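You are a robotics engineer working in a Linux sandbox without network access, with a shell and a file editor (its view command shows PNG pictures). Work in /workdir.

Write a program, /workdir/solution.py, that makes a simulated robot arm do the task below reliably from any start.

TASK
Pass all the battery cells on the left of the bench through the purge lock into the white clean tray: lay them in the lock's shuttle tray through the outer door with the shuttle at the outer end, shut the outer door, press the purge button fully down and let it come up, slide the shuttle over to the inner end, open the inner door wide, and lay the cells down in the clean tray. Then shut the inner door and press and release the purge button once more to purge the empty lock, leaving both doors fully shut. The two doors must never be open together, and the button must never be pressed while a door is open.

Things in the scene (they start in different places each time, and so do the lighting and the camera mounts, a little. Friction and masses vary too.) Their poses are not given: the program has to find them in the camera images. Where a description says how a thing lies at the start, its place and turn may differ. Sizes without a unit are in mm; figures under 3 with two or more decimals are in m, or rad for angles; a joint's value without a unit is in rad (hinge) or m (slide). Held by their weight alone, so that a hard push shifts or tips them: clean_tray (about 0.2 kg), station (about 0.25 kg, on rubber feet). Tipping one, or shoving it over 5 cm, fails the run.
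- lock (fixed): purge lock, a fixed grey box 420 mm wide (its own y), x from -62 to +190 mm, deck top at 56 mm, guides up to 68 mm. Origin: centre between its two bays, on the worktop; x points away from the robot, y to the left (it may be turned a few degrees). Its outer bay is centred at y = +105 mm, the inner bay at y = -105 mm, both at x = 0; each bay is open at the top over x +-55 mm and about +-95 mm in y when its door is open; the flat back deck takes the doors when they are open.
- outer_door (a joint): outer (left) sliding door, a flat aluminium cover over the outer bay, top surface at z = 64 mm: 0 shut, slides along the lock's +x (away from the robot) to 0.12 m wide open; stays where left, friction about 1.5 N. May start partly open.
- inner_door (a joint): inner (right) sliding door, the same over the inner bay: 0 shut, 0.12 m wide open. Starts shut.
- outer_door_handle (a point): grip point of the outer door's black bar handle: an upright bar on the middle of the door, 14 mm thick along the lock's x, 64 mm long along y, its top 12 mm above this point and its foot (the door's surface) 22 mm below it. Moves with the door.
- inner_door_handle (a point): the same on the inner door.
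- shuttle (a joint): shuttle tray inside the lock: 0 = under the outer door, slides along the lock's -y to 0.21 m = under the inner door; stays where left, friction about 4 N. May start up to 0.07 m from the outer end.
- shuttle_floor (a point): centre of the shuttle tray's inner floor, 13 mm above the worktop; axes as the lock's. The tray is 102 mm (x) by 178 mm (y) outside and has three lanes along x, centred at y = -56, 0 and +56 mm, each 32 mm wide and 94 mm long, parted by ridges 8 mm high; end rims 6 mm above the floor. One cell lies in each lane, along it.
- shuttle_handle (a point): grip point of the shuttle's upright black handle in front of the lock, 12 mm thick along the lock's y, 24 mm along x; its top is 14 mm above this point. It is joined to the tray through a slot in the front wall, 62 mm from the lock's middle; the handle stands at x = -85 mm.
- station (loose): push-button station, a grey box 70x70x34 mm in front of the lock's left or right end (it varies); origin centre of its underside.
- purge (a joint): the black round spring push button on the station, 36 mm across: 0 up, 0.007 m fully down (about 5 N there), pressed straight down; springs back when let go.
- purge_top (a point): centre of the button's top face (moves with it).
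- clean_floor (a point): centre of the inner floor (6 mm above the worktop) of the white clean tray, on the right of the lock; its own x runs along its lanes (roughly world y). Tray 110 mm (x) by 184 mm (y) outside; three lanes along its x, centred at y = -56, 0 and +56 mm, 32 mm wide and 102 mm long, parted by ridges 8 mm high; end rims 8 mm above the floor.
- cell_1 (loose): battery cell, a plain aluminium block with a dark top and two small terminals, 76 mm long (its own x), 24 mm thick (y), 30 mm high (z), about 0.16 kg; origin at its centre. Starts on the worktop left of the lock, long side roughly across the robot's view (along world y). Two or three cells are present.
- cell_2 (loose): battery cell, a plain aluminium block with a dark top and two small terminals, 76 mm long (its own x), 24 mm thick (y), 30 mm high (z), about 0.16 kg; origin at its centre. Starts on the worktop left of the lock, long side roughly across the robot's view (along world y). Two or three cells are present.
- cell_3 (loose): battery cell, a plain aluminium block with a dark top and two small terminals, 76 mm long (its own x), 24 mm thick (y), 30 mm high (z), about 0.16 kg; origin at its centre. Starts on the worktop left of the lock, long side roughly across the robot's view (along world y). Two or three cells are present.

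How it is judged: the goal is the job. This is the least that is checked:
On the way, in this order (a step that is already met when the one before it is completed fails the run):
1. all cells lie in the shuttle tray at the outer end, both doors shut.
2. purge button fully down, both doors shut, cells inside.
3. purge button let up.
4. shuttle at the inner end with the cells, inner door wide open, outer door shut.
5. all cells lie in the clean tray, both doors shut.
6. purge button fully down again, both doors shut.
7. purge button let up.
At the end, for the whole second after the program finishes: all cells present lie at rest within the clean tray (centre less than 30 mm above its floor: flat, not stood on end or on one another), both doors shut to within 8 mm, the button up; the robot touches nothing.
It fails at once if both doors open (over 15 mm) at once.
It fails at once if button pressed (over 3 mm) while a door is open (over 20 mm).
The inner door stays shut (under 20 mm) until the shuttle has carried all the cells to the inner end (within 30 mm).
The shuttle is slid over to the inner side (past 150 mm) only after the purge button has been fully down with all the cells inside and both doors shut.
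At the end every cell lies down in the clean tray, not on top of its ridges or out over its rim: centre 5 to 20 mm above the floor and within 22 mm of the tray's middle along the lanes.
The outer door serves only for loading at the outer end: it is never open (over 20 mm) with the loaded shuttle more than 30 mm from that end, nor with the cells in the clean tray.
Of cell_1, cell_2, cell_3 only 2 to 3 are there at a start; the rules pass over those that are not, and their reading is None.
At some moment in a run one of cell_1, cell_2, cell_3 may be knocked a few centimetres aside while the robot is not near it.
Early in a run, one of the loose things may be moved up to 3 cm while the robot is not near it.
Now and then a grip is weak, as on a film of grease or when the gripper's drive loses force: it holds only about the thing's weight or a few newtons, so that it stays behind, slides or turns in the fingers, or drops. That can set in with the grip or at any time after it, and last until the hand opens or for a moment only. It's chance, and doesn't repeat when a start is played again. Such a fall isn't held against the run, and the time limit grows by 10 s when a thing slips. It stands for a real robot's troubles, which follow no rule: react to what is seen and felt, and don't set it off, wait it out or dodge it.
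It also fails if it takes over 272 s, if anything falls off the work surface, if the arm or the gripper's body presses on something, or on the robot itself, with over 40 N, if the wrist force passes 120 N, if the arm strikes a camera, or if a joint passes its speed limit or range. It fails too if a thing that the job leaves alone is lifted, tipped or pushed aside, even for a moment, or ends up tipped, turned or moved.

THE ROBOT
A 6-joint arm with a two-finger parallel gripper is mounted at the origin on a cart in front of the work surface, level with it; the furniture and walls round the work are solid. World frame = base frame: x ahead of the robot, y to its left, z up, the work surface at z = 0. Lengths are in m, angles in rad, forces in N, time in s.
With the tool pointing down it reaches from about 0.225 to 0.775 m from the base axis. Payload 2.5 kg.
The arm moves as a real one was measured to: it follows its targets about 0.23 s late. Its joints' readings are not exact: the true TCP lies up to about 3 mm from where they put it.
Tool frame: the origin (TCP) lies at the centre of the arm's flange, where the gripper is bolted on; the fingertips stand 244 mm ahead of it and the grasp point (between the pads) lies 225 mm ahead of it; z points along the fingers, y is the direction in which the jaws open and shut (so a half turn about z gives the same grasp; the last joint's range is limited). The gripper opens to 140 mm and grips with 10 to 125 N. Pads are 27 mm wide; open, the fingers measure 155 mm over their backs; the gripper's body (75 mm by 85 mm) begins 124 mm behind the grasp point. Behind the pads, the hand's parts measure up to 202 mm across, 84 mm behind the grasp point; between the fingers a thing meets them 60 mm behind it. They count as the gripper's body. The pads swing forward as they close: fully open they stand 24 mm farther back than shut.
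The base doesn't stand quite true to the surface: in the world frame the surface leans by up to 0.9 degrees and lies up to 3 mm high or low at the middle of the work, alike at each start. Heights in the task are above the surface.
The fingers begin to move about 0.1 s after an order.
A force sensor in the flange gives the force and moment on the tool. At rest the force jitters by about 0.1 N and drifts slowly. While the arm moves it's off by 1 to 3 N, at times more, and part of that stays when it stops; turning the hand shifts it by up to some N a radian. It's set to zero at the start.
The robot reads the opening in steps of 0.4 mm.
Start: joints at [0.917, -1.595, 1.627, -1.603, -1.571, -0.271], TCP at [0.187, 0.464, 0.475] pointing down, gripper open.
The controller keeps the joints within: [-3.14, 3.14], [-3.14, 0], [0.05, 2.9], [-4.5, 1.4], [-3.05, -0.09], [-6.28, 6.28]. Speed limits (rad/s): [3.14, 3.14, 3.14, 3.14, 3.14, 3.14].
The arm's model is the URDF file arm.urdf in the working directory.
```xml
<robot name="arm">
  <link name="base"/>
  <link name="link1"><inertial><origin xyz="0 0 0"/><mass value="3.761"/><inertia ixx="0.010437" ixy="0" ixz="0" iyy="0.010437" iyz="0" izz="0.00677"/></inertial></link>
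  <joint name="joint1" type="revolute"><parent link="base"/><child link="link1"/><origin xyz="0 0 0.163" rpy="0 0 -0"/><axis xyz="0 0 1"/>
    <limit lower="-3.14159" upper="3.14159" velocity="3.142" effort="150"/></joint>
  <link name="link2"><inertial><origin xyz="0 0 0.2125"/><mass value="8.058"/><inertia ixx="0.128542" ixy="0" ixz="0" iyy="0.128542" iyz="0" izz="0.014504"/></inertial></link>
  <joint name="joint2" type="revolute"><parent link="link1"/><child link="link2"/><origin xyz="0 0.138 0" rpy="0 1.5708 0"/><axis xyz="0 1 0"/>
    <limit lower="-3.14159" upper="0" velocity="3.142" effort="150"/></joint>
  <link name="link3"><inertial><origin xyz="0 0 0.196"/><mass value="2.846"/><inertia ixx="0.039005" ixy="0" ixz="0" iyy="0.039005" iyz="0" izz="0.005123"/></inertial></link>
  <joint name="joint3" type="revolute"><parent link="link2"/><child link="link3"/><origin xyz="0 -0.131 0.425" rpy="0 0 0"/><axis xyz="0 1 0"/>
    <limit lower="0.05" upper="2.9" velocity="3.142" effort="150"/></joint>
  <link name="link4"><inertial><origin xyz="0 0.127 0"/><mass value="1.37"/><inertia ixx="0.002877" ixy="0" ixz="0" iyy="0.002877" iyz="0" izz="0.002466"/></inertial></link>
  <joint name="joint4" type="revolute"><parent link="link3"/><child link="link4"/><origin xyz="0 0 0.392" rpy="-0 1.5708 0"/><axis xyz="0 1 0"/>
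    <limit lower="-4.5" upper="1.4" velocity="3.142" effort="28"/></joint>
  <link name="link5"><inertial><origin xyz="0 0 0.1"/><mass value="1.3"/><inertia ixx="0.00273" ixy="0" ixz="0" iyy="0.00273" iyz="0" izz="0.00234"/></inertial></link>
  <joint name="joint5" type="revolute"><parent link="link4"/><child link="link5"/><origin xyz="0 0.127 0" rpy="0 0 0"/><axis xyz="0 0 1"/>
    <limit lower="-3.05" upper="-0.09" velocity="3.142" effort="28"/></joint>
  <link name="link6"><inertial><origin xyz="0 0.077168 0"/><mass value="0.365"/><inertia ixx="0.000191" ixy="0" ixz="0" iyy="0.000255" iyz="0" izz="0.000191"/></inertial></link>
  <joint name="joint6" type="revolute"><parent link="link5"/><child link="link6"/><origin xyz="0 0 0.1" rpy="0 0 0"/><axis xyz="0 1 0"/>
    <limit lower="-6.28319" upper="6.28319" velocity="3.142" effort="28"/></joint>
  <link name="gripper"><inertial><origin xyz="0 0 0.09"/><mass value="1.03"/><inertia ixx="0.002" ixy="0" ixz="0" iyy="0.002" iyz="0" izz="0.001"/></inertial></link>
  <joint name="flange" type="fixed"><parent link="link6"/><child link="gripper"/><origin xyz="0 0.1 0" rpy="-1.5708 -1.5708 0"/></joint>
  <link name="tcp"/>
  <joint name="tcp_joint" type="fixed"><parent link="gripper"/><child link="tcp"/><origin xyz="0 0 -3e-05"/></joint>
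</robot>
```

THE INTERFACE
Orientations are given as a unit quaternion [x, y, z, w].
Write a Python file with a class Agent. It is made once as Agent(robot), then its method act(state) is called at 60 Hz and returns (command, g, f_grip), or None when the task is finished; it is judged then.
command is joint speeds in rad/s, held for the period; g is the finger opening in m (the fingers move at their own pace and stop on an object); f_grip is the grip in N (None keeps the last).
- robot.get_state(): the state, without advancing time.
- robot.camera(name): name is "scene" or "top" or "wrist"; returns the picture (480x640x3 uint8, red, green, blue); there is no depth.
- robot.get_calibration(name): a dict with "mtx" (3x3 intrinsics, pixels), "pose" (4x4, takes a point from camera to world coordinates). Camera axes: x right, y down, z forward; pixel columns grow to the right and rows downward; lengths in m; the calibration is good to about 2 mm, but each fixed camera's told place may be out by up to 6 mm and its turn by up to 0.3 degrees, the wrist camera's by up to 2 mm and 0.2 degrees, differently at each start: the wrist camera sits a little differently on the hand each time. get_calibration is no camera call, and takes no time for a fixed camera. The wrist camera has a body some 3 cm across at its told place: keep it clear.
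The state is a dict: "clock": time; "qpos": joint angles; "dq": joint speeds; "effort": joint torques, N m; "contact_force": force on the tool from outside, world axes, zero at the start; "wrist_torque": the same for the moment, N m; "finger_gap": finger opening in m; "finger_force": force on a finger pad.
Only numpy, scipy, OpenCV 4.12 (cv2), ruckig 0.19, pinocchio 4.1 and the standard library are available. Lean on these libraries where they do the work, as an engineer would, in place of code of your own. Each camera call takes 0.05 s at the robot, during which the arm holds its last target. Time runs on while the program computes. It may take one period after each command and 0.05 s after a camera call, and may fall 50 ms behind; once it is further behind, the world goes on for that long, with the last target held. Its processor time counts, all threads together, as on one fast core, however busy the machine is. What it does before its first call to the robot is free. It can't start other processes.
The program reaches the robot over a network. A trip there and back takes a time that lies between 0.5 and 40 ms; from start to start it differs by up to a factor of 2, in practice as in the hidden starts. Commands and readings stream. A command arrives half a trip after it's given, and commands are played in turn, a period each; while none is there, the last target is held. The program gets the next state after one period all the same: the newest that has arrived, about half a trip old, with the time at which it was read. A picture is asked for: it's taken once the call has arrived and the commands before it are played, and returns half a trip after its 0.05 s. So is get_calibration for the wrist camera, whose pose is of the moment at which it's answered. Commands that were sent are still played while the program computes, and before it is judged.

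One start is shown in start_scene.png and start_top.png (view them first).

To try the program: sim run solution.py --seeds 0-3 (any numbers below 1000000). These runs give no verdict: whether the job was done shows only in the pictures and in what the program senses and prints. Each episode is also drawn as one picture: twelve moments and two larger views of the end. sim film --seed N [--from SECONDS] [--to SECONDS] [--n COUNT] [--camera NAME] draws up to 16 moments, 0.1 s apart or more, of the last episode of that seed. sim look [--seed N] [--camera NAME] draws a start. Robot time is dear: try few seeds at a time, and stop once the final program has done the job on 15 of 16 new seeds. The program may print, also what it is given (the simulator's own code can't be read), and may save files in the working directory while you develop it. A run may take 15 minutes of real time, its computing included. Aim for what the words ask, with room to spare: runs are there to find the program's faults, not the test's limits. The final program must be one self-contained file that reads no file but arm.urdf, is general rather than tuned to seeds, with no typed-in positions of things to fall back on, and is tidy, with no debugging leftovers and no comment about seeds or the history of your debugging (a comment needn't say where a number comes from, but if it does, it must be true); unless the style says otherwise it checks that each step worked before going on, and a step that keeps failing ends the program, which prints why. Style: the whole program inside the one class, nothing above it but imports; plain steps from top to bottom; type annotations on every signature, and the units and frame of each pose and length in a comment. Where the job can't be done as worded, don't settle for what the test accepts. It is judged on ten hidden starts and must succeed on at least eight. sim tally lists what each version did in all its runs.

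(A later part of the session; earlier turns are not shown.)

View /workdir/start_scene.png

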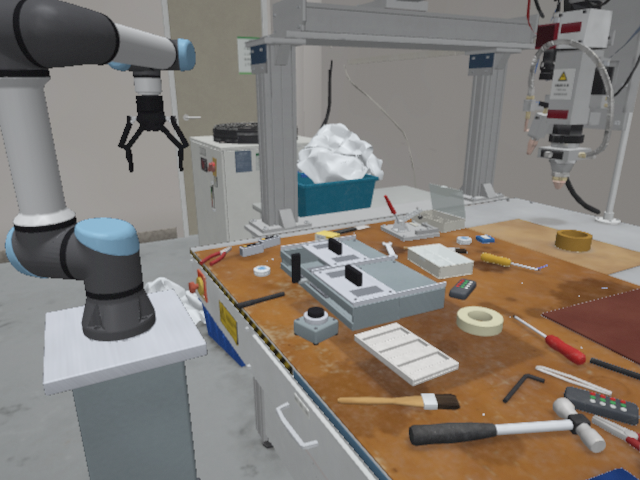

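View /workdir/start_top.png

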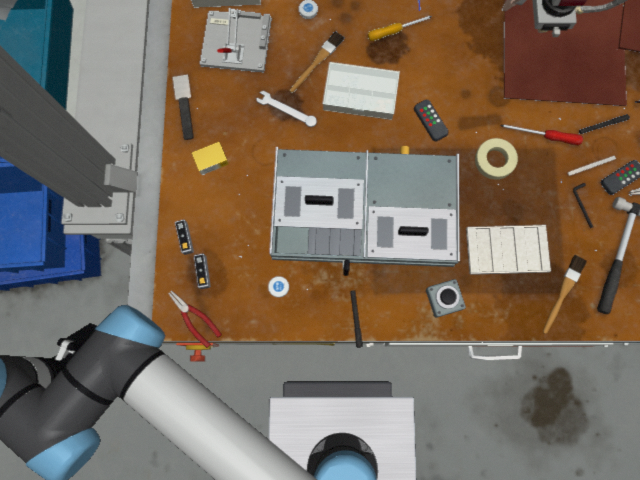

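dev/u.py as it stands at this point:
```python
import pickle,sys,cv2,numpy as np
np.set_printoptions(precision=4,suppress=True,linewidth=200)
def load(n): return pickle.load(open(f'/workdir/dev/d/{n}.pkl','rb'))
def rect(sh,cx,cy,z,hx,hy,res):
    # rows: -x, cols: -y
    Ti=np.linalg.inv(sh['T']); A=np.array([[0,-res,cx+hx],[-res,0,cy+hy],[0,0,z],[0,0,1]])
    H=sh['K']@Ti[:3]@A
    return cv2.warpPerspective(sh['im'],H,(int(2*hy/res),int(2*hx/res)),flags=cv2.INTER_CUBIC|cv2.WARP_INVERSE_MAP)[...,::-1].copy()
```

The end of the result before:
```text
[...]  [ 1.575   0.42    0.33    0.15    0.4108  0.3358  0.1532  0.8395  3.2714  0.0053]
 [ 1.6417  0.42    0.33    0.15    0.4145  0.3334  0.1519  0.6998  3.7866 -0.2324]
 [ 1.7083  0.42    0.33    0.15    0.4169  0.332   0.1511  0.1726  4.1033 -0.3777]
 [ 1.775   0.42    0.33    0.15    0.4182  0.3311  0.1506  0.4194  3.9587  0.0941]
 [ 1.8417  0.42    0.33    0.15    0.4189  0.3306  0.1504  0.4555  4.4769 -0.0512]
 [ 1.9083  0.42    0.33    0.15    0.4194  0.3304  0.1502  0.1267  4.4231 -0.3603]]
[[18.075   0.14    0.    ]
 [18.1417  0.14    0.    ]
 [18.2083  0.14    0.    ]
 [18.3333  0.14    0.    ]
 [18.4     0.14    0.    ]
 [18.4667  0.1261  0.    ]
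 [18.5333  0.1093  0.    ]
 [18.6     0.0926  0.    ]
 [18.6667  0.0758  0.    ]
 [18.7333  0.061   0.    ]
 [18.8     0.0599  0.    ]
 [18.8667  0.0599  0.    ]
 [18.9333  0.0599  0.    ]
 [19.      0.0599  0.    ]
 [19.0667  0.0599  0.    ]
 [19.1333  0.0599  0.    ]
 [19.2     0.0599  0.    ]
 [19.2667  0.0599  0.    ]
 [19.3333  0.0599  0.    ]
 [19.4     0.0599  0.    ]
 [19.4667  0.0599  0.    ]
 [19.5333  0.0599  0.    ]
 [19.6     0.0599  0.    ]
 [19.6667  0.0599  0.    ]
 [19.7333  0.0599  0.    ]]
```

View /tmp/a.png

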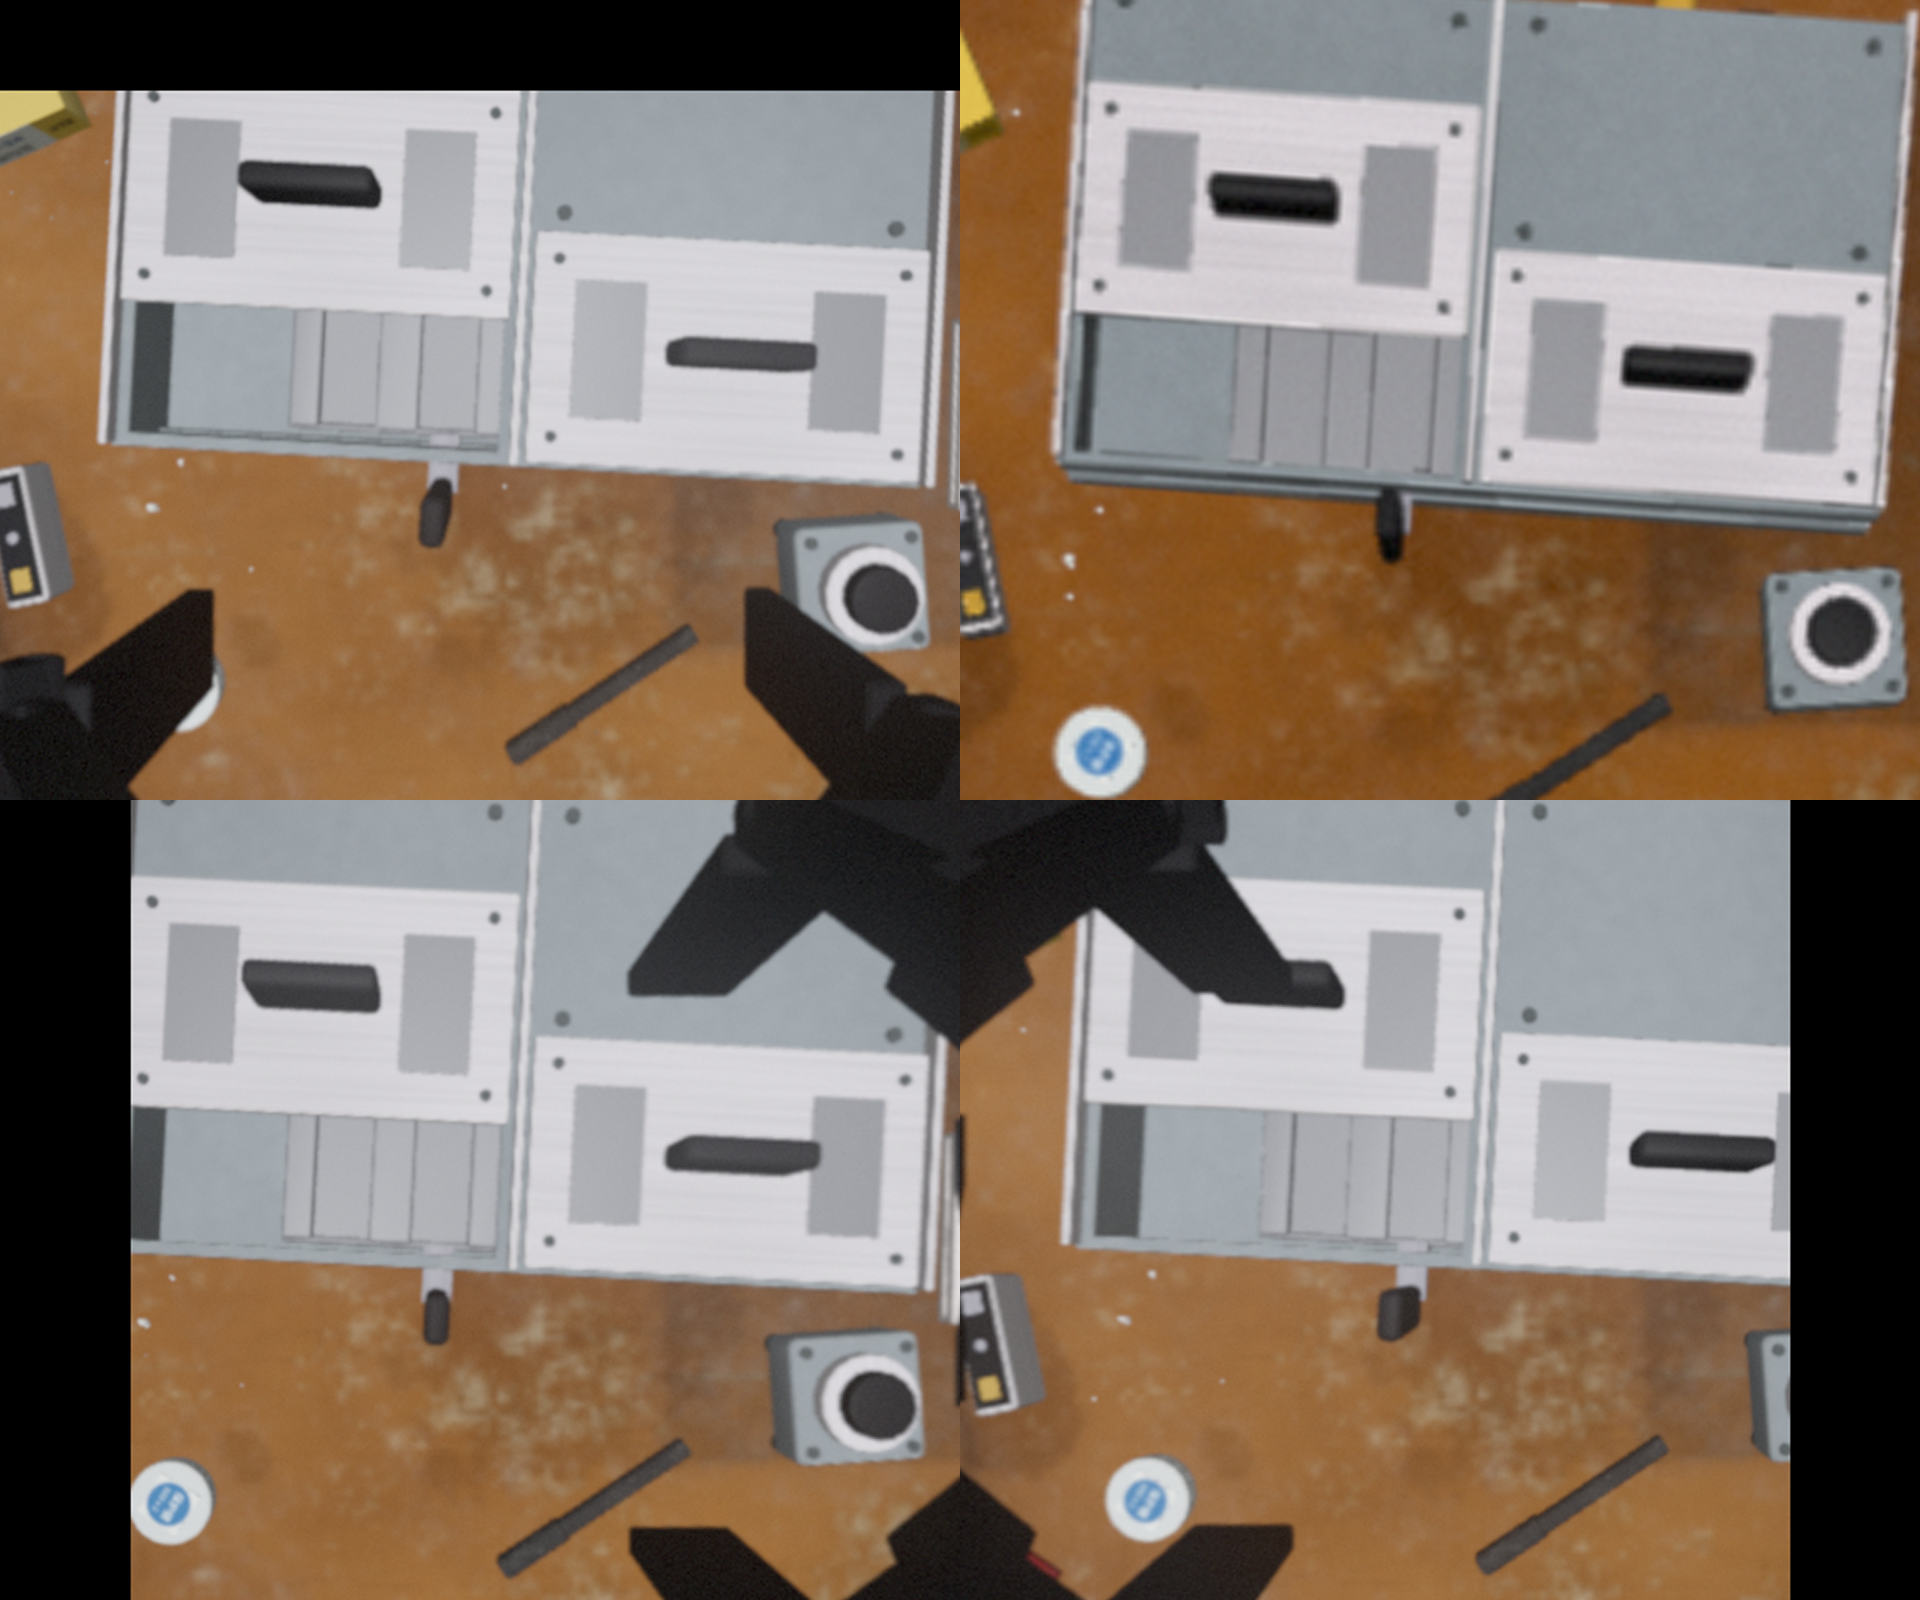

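```bash
cd /workdir; python - <<'E'
import sys; sys.path.insert(0,'dev')
from u import *
S,L=load('p1')
def tri(obs):
    A=np.zeros((3,3));b=np.zeros(3)
    for n,u in obs:
        s=S[n]; d=s['T'][:3,:3]@np.linalg.solve(s['K'],[*u,1]); d/=np.linalg.norm(d); P=np.eye(3)-np.outer(d,d); A+=P; b+=P@s['T'][:3,3]
    return np.linalg.solve(A,b)
def blob(n,u):
    g=S[n]['im'].mean(2); x,y=map(int,u); p=g[y-6:y+7,x-6:x+7]; w=np.clip(np.percentile(p,60)-15-p,0,None); Y,X=np.mgrid[y-6:y+7,x-6:x+7]
    return (w*X).sum()/w.sum(),(w*Y).sum()/w.sum()
def pr(n,p):
    s=S[n]; c=s['K']@(np.linalg.inv(s['T'])@[*p,1])[:3]; return c[:2]/c[2]
P=[]
for u,v in [(559,258),(906,275),(550,436),(897,454),(144,273),(486,290)]:
    p=[.73-v*.0005,.28-u*.0005,.064]; obs=[]
    for n in ['outer','mid','inner','tray','st','cells']:
        q=pr(n,p)
        if 10<q[0]<630 and 10<q[1]<240: obs.append((n,blob(n,blob(n,q))))
    P.append(tri(obs)); print(len(obs),P[-1])
P=np.array(P); print(np.linalg.norm(P[0]-P[1]),np.linalg.norm(P[2]-P[3]),np.linalg.norm(P[0]-P[2]),np.linalg.norm(P[1]-P[3]),np.linalg.norm(P[4]-P[5]))
a=[rect(S['cells'],.44,.33,.03,.08,.08,.00025),rect(S['st'],.39,-.17,.045,.08,.08,.00025),rect(S['inner'],.555,-.085,.064,.08,.12,.00025)[:,320:]]
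b=[cv2.resize(S[n]['im'][y-50:y+50,x-50:x+50,::-1],(640,640),interpolation=cv2.INTER_CUBIC) for n,x,y in [('outer',425,205),('inner',185,210),('mid',305,215)]]
cv2.imwrite('/tmp/a.png',np.vstack([np.hstack(a),np.hstack(b)]))
for z in (.07,.08,.09,.1,.11): print(z,[pr(n,[.468,.062,z]) for n in ['outer','inner','mid','scene']])
print(tri([('outer',(434,216)),('inner',(171,215)),('mid',(304,223))]))
E
```

View /tmp/a.png

```text
3 [0.6019 0.0001 0.0593]
3 [ 0.5912 -0.1742  0.061 ]
4 [0.5112 0.0049 0.0594]
4 [ 0.5009 -0.1694  0.0614]
3 [0.5958 0.2117 0.0574]
3 [0.5854 0.0371 0.0589]
0.1746434538802733 0.1746506029350682 0.09083778819334032 0.09043264498897798 0.17486942133145605
0.07 [array([427.7686, 217.2318]), array([182.2456, 217.3527]), array([304.0165, 225.0623]), array([290.1143, 242.0729])]
0.08 [array([431.1561, 219.2175]), array([177.5809, 219.3434]), array([303.4775, 226.8665]), array([290.0659, 238.6429])]
0.09 [array([434.7733, 221.3378]), array([172.5997, 221.4692]), array([302.9092, 228.7684]), array([290.0173, 235.1929])]
0.1 [array([438.6443, 223.6069]), array([167.2689, 223.7442]), array([302.3093, 230.7763]), array([289.9684, 231.7227])]
0.11 [array([442.7968, 226.041 ]), array([161.5501, 226.1848]), array([301.6751, 232.8992]), array([289.9191, 228.2322])]
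[0.4731 0.0622 0.0898]
```

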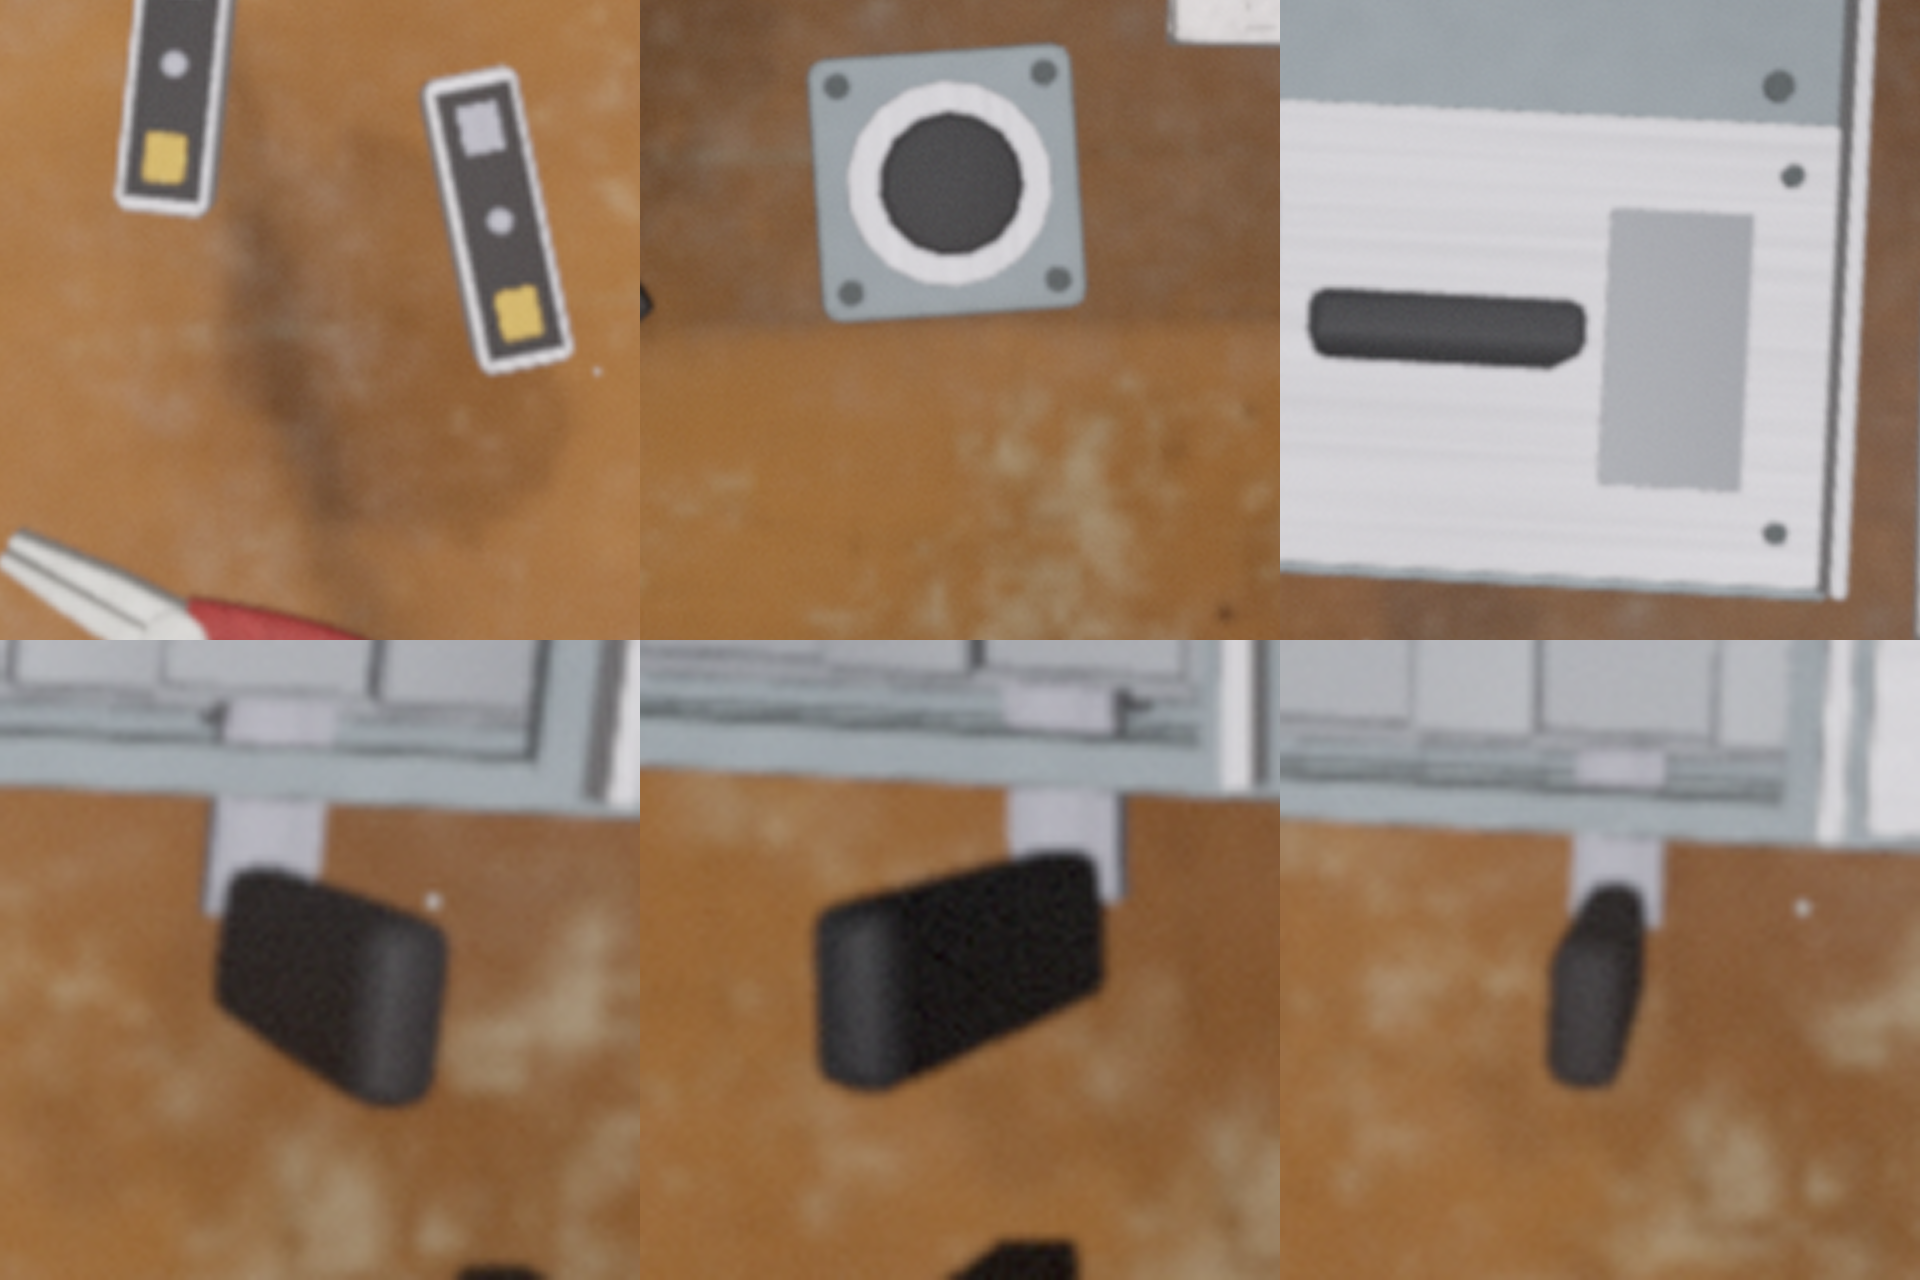

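```bash
cd /workdir; cat > solution.py <<'E'
from collections.abc import Callable, Generator, Sequence
from typing import Any

import cv2
import numpy as np
import pinocchio as pin
import ruckig
from scipy.optimize import least_squares


class Agent:
    """Passes the battery cells through the purge lock into the clean tray.

    Lengths are in m, angles in rad, forces in N, times in s. A pose is [x, y, z, yaw] in the
    world frame unless a comment names another. The hand always points down: its pose is that of
    the shut fingertips, and its jaws move along the pose's y. Each step is a generator that
    yields once per control period; a step that keeps failing raises RuntimeError.
    """

    Steps = Generator[None, None, Any]
    View = tuple[np.ndarray, np.ndarray]  # RGB picture, 3x4 projection from world m to pixels
    Sketch = Sequence[tuple[float, float, float, float, int, int]]

    PERIOD = 1 / 60      # s
    LEAD = 0.10          # s by which targets are sent ahead, against the arm's lag
    TRIES = 3
    FINGERS = 0.244      # m from the flange to the shut fingertips, along the tool's z
    WIDE = 0.14          # m, finger opening that leaves the wrist camera's view free
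    CLEAR = 0.125        # m, world z at which the fingertips pass over every handle

    OUTER, INNER = 0, 1
    BAY_PITCH = 0.21     # m between the bays along the lock's y, also the shuttle's travel
    DOOR_TRAVEL = 0.12   # m along the lock's x
    DOOR_TOP = 0.064     # m above the worktop
    HANDLE_X = -0.085    # m, the shuttle's handle along the lock's x
    HANDLE_TOP = 0.096   # m above the worktop, the shuttle's handle, measured in pictures
    HANDLE_GRIP = 0.075  # m above the worktop, the fingertips on any handle
    SHUTTLE_FLOOR = 0.013           # m above the worktop
    TRAY_FLOOR, RIDGE = 0.006, 0.008  # m above the worktop; m above a tray's floor
    LANES = (-0.056, 0.0, 0.056)    # m along either tray's y
    STATION_TOP = 0.034  # m above the worktop
    CELL_WIDTH, CELL_HEIGHT = 0.024, 0.030  # m
    CELL_GRIP = 0.012    # m from a cell's underside up to the fingertips, clear of the ridges

    # Sketches of things seen from above, as patches painted in order, in the thing's own frame:
    # (x mm, y mm, size along x mm, size along y mm or 0 for a disc, grey level, edge), where edge
    # is +1 or -1 if the patch is lighter or darker than its surround, and 0 if it isn't fitted.
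    DOOR = ((0, 0, 118, 196, 215, 0), (0, 0, 16, 66, 40, 0),
            (0, 60, 70, 36, 165, -1), (0, -60, 70, 36, 165, -1),
            (45, 87, 6, 0, 100, -1), (45, -87, 6, 0, 100, -1),
            (-45, 87, 6, 0, 100, -1), (-45, -87, 6, 0, 100, -1))
    HANDLE = ((-4, 0, 32, 36, 150, 0), (0, 0, 24, 12, 50, -1))
    STATION = ((0, 0, 58, 58, 160, 0), (0, 0, 48, 0, 220, 0), (0, 0, 36, 0, 60, -1))
    TRAY = ((0, 0, 130, 204, 50, 0), (0, 0, 110, 184, 220, 1))
    CELL = ((0, 0, 76, 24, 215, 0), (0, 0, 70, 18, 70, -1),
            (23.5, 0, 13, 11, 200, 1), (-23.5, 0, 13, 11, 200, 1), (0, 0, 6, 0, 200, 1))

    def __init__(self, robot: Any) -> None:
        self.robot = robot
        self.model = pin.buildModelFromUrdf("arm.urdf")
        self.data = self.model.createData()
        self.tcp = self.model.getFrameId("tcp")
        self.state = robot.get_state()
        self.joints = np.array(self.state["qpos"])  # rad, the targets sent so far
        self.hand = self._measured_hand()           # pose the hand is told to have
        self.speed = np.zeros(4)                    # its rate of change, m/s and rad/s
        self.opening, self.grip = self.WIDE, 20.0   # m, N
        self.camera_shift = np.zeros(3)  # m in the tool frame, corrects the wrist camera's place
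        self.steps = self._job()

    def act(self, state: dict[str, Any]) -> tuple[np.ndarray, float, float] | None:
        self.state = state
        try:
            next(self.steps)
        except StopIteration:
            return None
        except RuntimeError as reason:
            print(f"Stopped at {state['clock']:.1f} s: {reason}")
            return None
        goal = self._joints_for(self.hand + self.LEAD * self.speed)
        command = np.clip((goal - self.joints) / self.PERIOD, -2.5, 2.5)  # rad/s
        self.joints = self.joints + command * self.PERIOD
        return command, self.opening, self.grip

#JOB
    # ------------------------------------------------------------------ pictures

    def _view(self, name: str) -> View:
        """Take a picture; the arm must be at rest for the wrist camera."""
        picture = self.robot.camera(name)
        calibration = self.robot.get_calibration(name)
        camera = np.array(calibration["pose"])  # camera to world, m
        if name == "wrist":
            camera[:3, 3] += self._tool_axes(self.hand[3]) @ self.camera_shift
        return picture, calibration["mtx"] @ np.linalg.inv(camera)[:3]

    def _shades(self, view: View, sketch: Sketch) -> np.ndarray:
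        """Grey levels in which the sketched thing stands out from the brown worktop."""
        picture = view[0].astype(np.float32)
        return picture.min(axis=2) if sketch is self.TRAY else picture.max(axis=2)

    def _outline(self, patch: Sequence[float]) -> np.ndarray:
        """A patch's corners, anticlockwise, in m in its thing's frame."""
        x, y, length, width = np.array(patch[:4]) / 1000
        if width == 0:
            turns = np.linspace(0, 2 * np.pi, 24 if length > 0.01 else 8, endpoint=False)
            return np.c_[np.cos(turns), np.sin(turns)] * length / 2 + [x, y]
        return np.array([[1, 1], [-1, 1], [-1, -1], [1, -1]]) * [length / 2, width / 2] + [x, y]

    def _search(self, view: View, sketch: Sketch, centre: np.ndarray, reach: float,
                turn: float, least: float, pixel: float = 0.001) -> list[np.ndarray]:
        """Rough poses, best first, at which the sketch correlates with the view by `least` or more.

        They lie at the height of the pose `centre`, within `reach` m and `turn` rad of it.
        The view is resampled from straight above at `pixel` m per pixel.
        """
        corner = self._outline(sketch[0]).min(axis=0)  # m, thing's frame
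        size = np.round(np.array(sketch[0][2:4]) / 1000 / pixel).astype(int)
        fine = np.full(size[::-1] * 4, sketch[0][4], np.float32)
        for patch in sketch[1:]:
            corners = (self._outline(patch) - corner) / pixel * 4 - 0.5
            cv2.fillConvexPoly(fine, np.round(corners).astype(np.int32), patch[4])
        template = cv2.resize(fine, tuple(size), interpolation=cv2.INTER_AREA)
        template = cv2.GaussianBlur(template, (0, 0), 0.8)

        shades, span, hits = self._shades(view, sketch), round(reach / pixel), []
        for yaw in np.linspace(-turn, turn, 2 * round(turn / 0.09) + 1):
            frame = self._at(centre, yaw=yaw)
            origin = self._at(frame, *(corner + (0.5 - span) * pixel))
            plane = np.eye(4)[:, [0, 1, 3]]
            plane[:2, :2], plane[:3, 2] = self._turn(frame[3]) * pixel, origin[:3]
            flat = cv2.warpPerspective(shades, view[1] @ plane, tuple(size + 2 * span),
                                       flags=cv2.INTER_LINEAR | cv2.WARP_INVERSE_MAP)
            scores = cv2.matchTemplate(flat, template, cv2.TM_CCOEFF_NORMED)
            peaks = (scores >= least) & (scores == cv2.dilate(scores, np.ones((9, 9))))
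            for row, column in np.argwhere(peaks):
                offset = (np.array([column, row]) - span) * pixel  # m, in `frame`
                if np.linalg.norm(offset) <= reach:
                    hits.append((scores[row, column], self._at(frame, *offset)))

        poses = []
        for index in np.argsort([-score for score, _ in hits]):
            if all(self._apart(hits[index][1], pose) > 0.02 for pose in poses):
                poses.append(hits[index][1])
        return poses

    def _fit(self, view: View, sketch: Sketch, pose: np.ndarray,
             height_doubt: float = 0.02) -> tuple[np.ndarray, float]:
        """Refine a pose by laying the sketch's edges on the view's; its size gives its height.

        `height_doubt` is how far, in m, the given height may be off.
        Returns the pose and the share of the sketch's edges that were found there.
        """
        points, tangents = [], []  # m and unit vectors in the thing's frame; lighter side on the left
        for patch in (patch for patch in sketch if patch[5]):
            corners = self._outline(patch)
            for start, side in zip(corners, np.roll(corners, -1, axis=0) - corners):
                length = np.linalg.norm(side)
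                for share in np.linspace(0, 1, max(3, round(length / 0.003) + 1))[1:-1]:
                    points.append(start + share * side)
                    tangents.append(side / length * patch[5])
        points, tangents, height = np.array(points), np.array(tangents), pose[2]

        def misses(guess: np.ndarray) -> np.ndarray:
            across = np.sum((self._pixels(view, guess, points) - edges) * normals, axis=1)
            return np.append(across[found], (guess[2] - height) / height_doubt)

        shades = self._shades(view, sketch)
        for reach in (5, 3, 2):  # pixels searched on either side of an edge
            pixels = self._pixels(view, pose, points)
            along = self._pixels(view, pose, points + tangents * 0.001) - pixels
            normals = along[:, ::-1] * [1, -1] / np.linalg.norm(along, axis=1, keepdims=True)
            offsets = np.arange(-reach, reach + 0.1, 0.25)
            line = (pixels[:, None] + offsets[:, None] * normals[:, None]).astype(np.float32)
            step = normals[:, None].astype(np.float32) * 0.75
            slope = (cv2.remap(shades, line + step, None, cv2.INTER_CUBIC)
                     - cv2.remap(shades, line - step, None, cv2.INTER_CUBIC))
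            steepest = slope.max(axis=1)
            weights = np.clip(slope - 0.7 * steepest[:, None], 1e-6, None)
            edges = pixels + (weights @ offsets / weights.sum(axis=1))[:, None] * normals
            found = steepest > 8
            if found.sum() < 8:
                return pose, 0.0
            pose = least_squares(misses, pose, loss="cauchy", f_scale=reach / 6,
                                 x_scale=[1, 1, 5, 20], max_nfev=15).x
        return pose, np.sum(np.abs(misses(pose)[:-1]) < 0.8) / len(points)

    def _pixels(self, view: View, pose: np.ndarray, points: np.ndarray) -> np.ndarray:
        """Where points (x, y in m in the frame of `pose`) appear in the view."""
        world = points @ self._turn(pose[3]).T + pose[:2]
        seen = np.c_[world, np.tile([pose[2], 1.0], (len(world), 1))] @ view[1].T
        return seen[:, :2] / seen[:, 2:]

    # ------------------------------------------------------------------ motion

    def _move(self, goal: np.ndarray, speed: float = 0.45, acceleration: float = 1.5,
              until: Callable[[], bool] | None = None) -> Steps:
        """Move the hand straight to a pose (m/s, m/s^2); True if `until` cut the move short."""
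        start, way = self.hand, goal - self.hand
        length = max(np.linalg.norm(way[:3]), abs(way[3]) * 0.25, 1e-6)  # m; 1 rad counts 0.25 m
        limits, profile = ruckig.InputParameter(1), ruckig.Trajectory(1)
        limits.target_position, limits.max_velocity = [length], [speed]
        limits.max_acceleration, limits.max_jerk = [acceleration], [6 * acceleration]
        ruckig.Ruckig(1).calculate(limits, profile)
        for time in np.arange(self.PERIOD, profile.duration, self.PERIOD):
            if until and until():
                self.hand, self.speed = self._measured_hand(), np.zeros(4)
                return True
            (done,), (rate,), _ = profile.at_time(time)
            self.hand, self.speed = start + way * done / length, way * rate / length
            yield
        self.hand, self.speed = goal, np.zeros(4)
        return False

    def _travel(self, goal: np.ndarray) -> Steps:
        """Take the empty hand to a pose's place and yaw, no lower than the clear height."""
        if self.hand[2] < self.CLEAR - 0.001:
            yield from self._move(self._raised(self.hand, self.CLEAR))
        yield from self._move(self._raised(goal, max(goal[2], self.CLEAR)))

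    def _feel(self, goal: np.ndarray, speed: float, force: float) -> Steps:
        """Move towards a pose (m/s) until `force` N more than now resist; True if they did."""
        way = (goal - self.hand)[:3] / np.linalg.norm((goal - self.hand)[:3])
        before = yield from self._rest(0.1)

        def resisted() -> bool:
            return (before - self.state["contact_force"]) @ way > force

        return (yield from self._move(goal, speed, until=resisted))

    def _rest(self, seconds: float) -> Steps:
        """Hold still; returns the mean force on the tool at the end, N in the world frame."""
        forces = []
        for _ in range(round(seconds / self.PERIOD)):
            yield
            forces.append(self.state["contact_force"])
        return np.mean(forces[-6:], axis=0)

    def _settle(self) -> Steps:
        """Wait until the arm has caught up with its target."""
        for _ in range(90):
            yield
            if np.abs(self.state["qpos"] - self.joints).max() < 4e-4:
                return

    def _jaws(self, opening: float, grip: float) -> Steps:
        """Order an opening (m) and a grip (N), wait for the fingers to stop, return their gap (m)."""
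        self.opening, self.grip = opening, grip
        gaps = []
        while len(gaps) < 20 or (np.ptp(gaps[-6:]) > 0.0005 and len(gaps) < 120):
            yield
            gaps.append(self.state["finger_gap"])
        return gaps[-1]

    # ------------------------------------------------------------------ geometry

    def _joints_for(self, hand: np.ndarray) -> np.ndarray:
        """Joint angles (rad) near the present targets that give the hand a pose."""
        goal = pin.SE3(self._tool_axes(hand[3]), hand[:3] + [0, 0, self.FINGERS])
        joints = self.joints
        for _ in range(3):
            jacobian = pin.computeFrameJacobian(self.model, self.data, joints, self.tcp)
            pin.framesForwardKinematics(self.model, self.data, joints)
            error = pin.log6(self.data.oMf[self.tcp].actInv(goal)).vector
            joints = joints + np.linalg.solve(jacobian, error)
        return joints

    def _measured_hand(self) -> np.ndarray:
        """The hand's pose by the joints' readings."""
        pin.framesForwardKinematics(self.model, self.data, np.array(self.state["qpos"]))
        flange = self.data.oMf[self.tcp]
        axes = flange.rotation
        return np.append(flange.translation + self.FINGERS * axes[:, 2],
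                         np.arctan2(axes[1, 0], axes[0, 0]))

    def _tool_axes(self, yaw: float) -> np.ndarray:
        """Rotation from the tool frame to the world frame, the tool pointing down."""
        return pin.rpy.rpyToMatrix(np.pi, 0.0, yaw)

    def _turn(self, yaw: float) -> np.ndarray:
        return np.array([[np.cos(yaw), -np.sin(yaw)], [np.sin(yaw), np.cos(yaw)]])

    def _at(self, frame: np.ndarray, x: float = 0.0, y: float = 0.0, z: float = 0.0,
            yaw: float = 0.0) -> np.ndarray:
        """The world pose of a pose given (m, rad) in the frame of the pose `frame`."""
        return frame + [*self._turn(frame[3]) @ [x, y], z, yaw]

    def _within(self, frame: np.ndarray, pose: np.ndarray) -> np.ndarray:
        """A world pose in the frame of the pose `frame`, its yaw taken up to half turns."""
        way = pose - frame
        return np.array([*way[:2] @ self._turn(frame[3]), way[2],
                         (way[3] + np.pi / 2) % np.pi - np.pi / 2])

    def _raised(self, pose: np.ndarray, z: float) -> np.ndarray:
        """The pose at world height `z` m."""
        return np.array([pose[0], pose[1], z, pose[3]])

    def _apart(self, one: np.ndarray, other: np.ndarray) -> float:
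        """Level distance between two poses, m."""
        return float(np.linalg.norm(one[:2] - other[:2]))
E
cp solution.py dev/skel.py
cat dev/base.py > dev/p2.py; cat >> dev/p2.py <<'E'
class Agent(Base):
    def run(s):
        s.shot('top','top'); s.save('top_%d'%int(s.shots['top']['im'].sum()%1000000)); yield
E
sim run dev/p2.py --seeds 0-15 | tail -1
cat > dev/off.py <<'E'
import sys; sys.path[:0]=['/workdir','/workdir/dev']
from u import *
import glob,time,os
from solution import Agent
A=Agent.__new__(Agent)
def V(s): return s['im'],s['K']@np.linalg.inv(s['T'])[:3]
def best(v,sk,c,reach,turn,px,ths):
    # scores by thresholding
    out=[]
    for t in ths:
        out.append(len(A._search(v,sk,np.array(c,float),reach,turn,t,px)))
    return out
E
python - <<'E'
import sys; sys.path.insert(0,'dev')
from off import *
S,L=load('p1')
for n in ['top','outer','mid','mid90','midm90','inner']:
    v=V(S[n])
    for p in A._search(v,A.DOOR,np.array([.55,0,.064,0]),.25,.27,.6,.002): print(n,'door',p,*A._fit(v,A.DOOR,p))
for n in ['top','cells','outer','mid']:
    v=V(S[n]);t=time.time()
    for p in A._search(v,A.CELL,np.array([.48,.33,.03,0]),.2,1.57,.5): print(n,'cell',p,*A._fit(v,A.CELL,p))
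    print(time.time()-t)
for n in ['top','tray']:
    v=V(S[n])
    for p in A._search(v,A.TRAY,np.array([.48,-.33,.014,0]),.15,1.57,.6,.002): print(n,'tray',p,*A._fit(v,A.TRAY,p))
for n in ['top','st','mid','mid90','g0.024']:
    v=V(S[n])
    for p in A._search(v,A.STATION,np.array([.38,0,.045,0]),.3,0,.6): print(n,'st',p,*A._fit(v,A.STATION,p))
for n in ['top','mid','mid90','midm90']:
    v=V(S[n])
    for p in A._search(v,A.HANDLE,np.array([.47,0.05,.091,0]),.05,0,.5): print(n,'h',p,*A._fit(v,A.HANDLE,p,.0005))
for f in sorted(glob.glob('dev/d/top_*'),key=os.path.getmtime):
    v=V(load(os.path.basename(f)[:-4])[0]['top']); th=[.4,.5,.6,.7,.8,.9]
    print(best(v,A.DOOR,[.55,0,.064,0],.3,.27,.002,th),best(v,A.CELL,[.48,.33,.03,0],.25,1.57,.0015,th),best(v,A.TRAY,[.48,-.33,.014,0],.15,1.57,.002,th),best(v,A.STATION,[.38,0,.045,0],.3,0,.001,th))
E
```

```text
16 run
top door [ 0.5446 -0.0818  0.064  -0.09  ] [ 0.5429 -0.0823  0.0583 -0.0615] 1.0
top door [ 0.6292  0.1214  0.064  -0.09  ] [ 0.6281  0.1218  0.0571 -0.0679] 1.0
mid door [ 0.5524 -0.0846  0.064  -0.09  ] [ 0.5521 -0.084   0.0628 -0.0512] 0.9695121951219512
mid90 door [ 0.5524 -0.0846  0.064  -0.09  ] [ 0.5498 -0.0837  0.0625 -0.05  ] 0.9695121951219512
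mid90 door [0.636 0.116 0.064 0.   ] [ 0.6329  0.1216  0.0578 -0.0491] 1.0
inner door [ 0.5524 -0.0846  0.064  -0.09  ] [ 0.5509 -0.0847  0.0611 -0.0505] 0.9939024390243902
top cell [0.4571 0.284  0.03   0.1847] [0.4601 0.2878 0.0113 0.1872] 1.0
top cell [ 0.4974  0.3656  0.03   -0.0924] [ 0.4993  0.3675  0.0222 -0.1174] 0.9767441860465116
top cell [0.444 0.418 0.03  0.   ] [0.4438 0.418  0.03   0.0615] 0.13953488372093023
0.35300230979919434
cells cell [0.4649 0.2855 0.03   0.1847] [0.4653 0.2858 0.0343 0.2047] 0.872093023255814
cells cell [ 0.5045  0.3669  0.03   -0.0924] [ 0.504   0.366   0.0339 -0.1029] 0.872093023255814
cells cell [0.576 0.416 0.03  0.   ] [0.576 0.416 0.03  0.   ] 0.0
cells cell [0.3226 0.3057 0.03   1.1082] [0.6177 0.8349 0.1148 1.1003] 0.27906976744186046
cells cell [0.5075 0.4952 0.03   1.4776] [0.5071 0.4799 0.0557 1.5709] 0.313953488372093
cells cell [ 0.5284  0.2341  0.03   -0.0924] [ 0.5279  0.2326  0.028  -0.0512] 0.4186046511627907
0.44870924949645996
outer cell [ 0.5031  0.362   0.03   -0.0924] [ 0.5032  0.3608  0.0318 -0.1061] 0.8372093023255814
outer cell [0.4547 0.2968 0.03   0.1847] [0.4559 0.2947 0.0341 0.2025] 0.8604651162790697
outer cell [0.578 0.396 0.03  0.   ] [0.578 0.396 0.03  0.   ] 0.0
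outer cell [0.3984 0.1723 0.03   0.9235] [0.3984 0.1723 0.03   0.9235] 0.0
0.3606846332550049
mid cell [ 0.5029  0.36    0.03   -0.0924] [ 0.5027  0.3567  0.0339 -0.1052] 0.8604651162790697
mid cell [0.4541 0.2946 0.03   0.1847] [0.4549 0.2929 0.0325 0.2042] 0.8488372093023255
mid cell [ 0.5471  0.2193  0.03   -0.0924] [ 0.55    0.1944  0.0869 -0.0523] 0.5232558139534884
mid cell [ 0.5037  0.3368  0.03   -0.0924] [ 0.5046  0.3476  0.0154 -0.1038] 0.5697674418604651
0.4119069576263428
top tray [ 0.504 -0.32   0.014  0.   ] [ 0.5047 -0.3207  0.0141 -0.0395] 1.0
tray tray [ 0.514 -0.326  0.014  0.   ] [ 0.5147 -0.3264  0.0126 -0.0261] 1.0
top st [ 0.417 -0.163  0.045  0.   ] [ 0.4163 -0.1631  0.0473  0.0001] 1.0
top st [ 0.4   -0.27   0.045  0.   ] [ 0.4   -0.27   0.045  0.   ] 0.0
st st [ 0.424 -0.168  0.045  0.   ] [ 0.4241 -0.1677  0.045   0.0805] 1.0
mid st [ 0.426 -0.17   0.045  0.   ] [ 0.4304 -0.1611  0.0619 -0.0002] 0.625
mid st [0.469 0.06  0.045 0.   ] [ 0.4709  0.0536  0.0529 -0.0049] 0.25
mid st [ 0.431 -0.253  0.045  0.   ] [ 0.431 -0.253  0.045  0.   ] 0.0
mid90 st [ 0.424 -0.169  0.045  0.   ] [ 0.4282 -0.1563  0.0682 -0.0011] 0.7083333333333334
g0.024 st [ 0.424 -0.168  0.045  0.   ] [ 0.4241 -0.1677  0.045  -0.0933] 1.0
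top h [0.457 0.064 0.091 0.   ] [0.4571 0.0641 0.091  0.0187] 0.85
mid h [0.475 0.061 0.091 0.   ] [ 0.4746  0.0619  0.091  -0.1079] 0.65
mid h [0.448 0.017 0.091 0.   ] [0.448 0.017 0.091 0.   ] 0.0
mid90 h [0.473 0.062 0.091 0.   ] [ 0.4731  0.0624  0.091  -0.0507] 0.85
mid90 h [0.438 0.023 0.091 0.   ] [0.438 0.023 0.091 0.   ] 0.0
midm90 h [0.475 0.056 0.091 0.   ] [0.476  0.0533 0.091  0.0065] 0.5
[3, 2, 2, 2, 2, 2] [43, 11, 3, 3, 2, 0] [1, 1, 1, 1, 1, 1] [22, 13, 2, 1, 1, 1]
[2, 2, 2, 2, 2, 0] [43, 11, 3, 2, 1, 0] [1, 1, 1, 1, 1, 1] [23, 15, 1, 1, 1, 1]
[2, 2, 2, 2, 2, 2] [46, 10, 2, 2, 0, 0] [1, 1, 1, 1, 1, 1] [23, 13, 1, 1, 1, 1]
[2, 2, 2, 2, 2, 0] [42, 9, 2, 2, 1, 0] [4, 1, 1, 1, 1, 1] [24, 17, 2, 1, 1, 1]
[3, 2, 2, 2, 2, 1] [43, 11, 2, 2, 2, 0] [1, 1, 1, 1, 1, 1] [22, 14, 2, 1, 1, 1]
[4, 2, 2, 2, 2, 0] [40, 9, 3, 3, 1, 0] [1, 1, 1, 1, 1, 1] [25, 11, 2, 1, 1, 1]
[2, 2, 2, 2, 2, 0] [38, 6, 3, 3, 3, 0] [3, 2, 1, 1, 1, 1] [25, 9, 3, 1, 1, 1]
[2, 2, 2, 2, 2, 0] [42, 7, 2, 2, 2, 0] [1, 1, 1, 1, 1, 1] [24, 9, 2, 1, 1, 1]
[3, 2, 2, 2, 0, 0] [41, 6, 3, 3, 2, 0] [1, 1, 1, 1, 1, 1] [24, 8, 2, 1, 1, 1]
[2, 2, 2, 2, 2, 0] [36, 6, 2, 2, 2, 0] [4, 2, 1, 1, 1, 1] [20, 16, 1, 1, 1, 1]
[2, 2, 2, 2, 2, 0] [48, 11, 2, 2, 1, 0] [1, 1, 1, 1, 1, 1] [23, 15, 2, 1, 1, 1]
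[5, 2, 2, 2, 2, 0] [42, 9, 2, 2, 2, 0] [1, 1, 1, 1, 1, 1] [24, 13, 2, 1, 1, 1]
[2, 2, 2, 2, 2, 0] [40, 14, 3, 3, 2, 0] [1, 1, 1, 1, 1, 1] [24, 12, 2, 1, 1, 1]
[2, 2, 2, 2, 2, 2] [37, 11, 3, 3, 3, 0] [3, 2, 1, 1, 1, 1] [23, 12, 2, 2, 1, 1]
[5, 2, 2, 2, 1, 0] [47, 9, 2, 2, 1, 0] [1, 1, 1, 1, 1, 1] [18, 8, 2, 1, 1, 1]
[2, 2, 2, 2, 2, 0] [45, 8, 3, 3, 1, 0] [1, 1, 1, 1, 1, 1] [27, 15, 2, 1, 1, 1]
```

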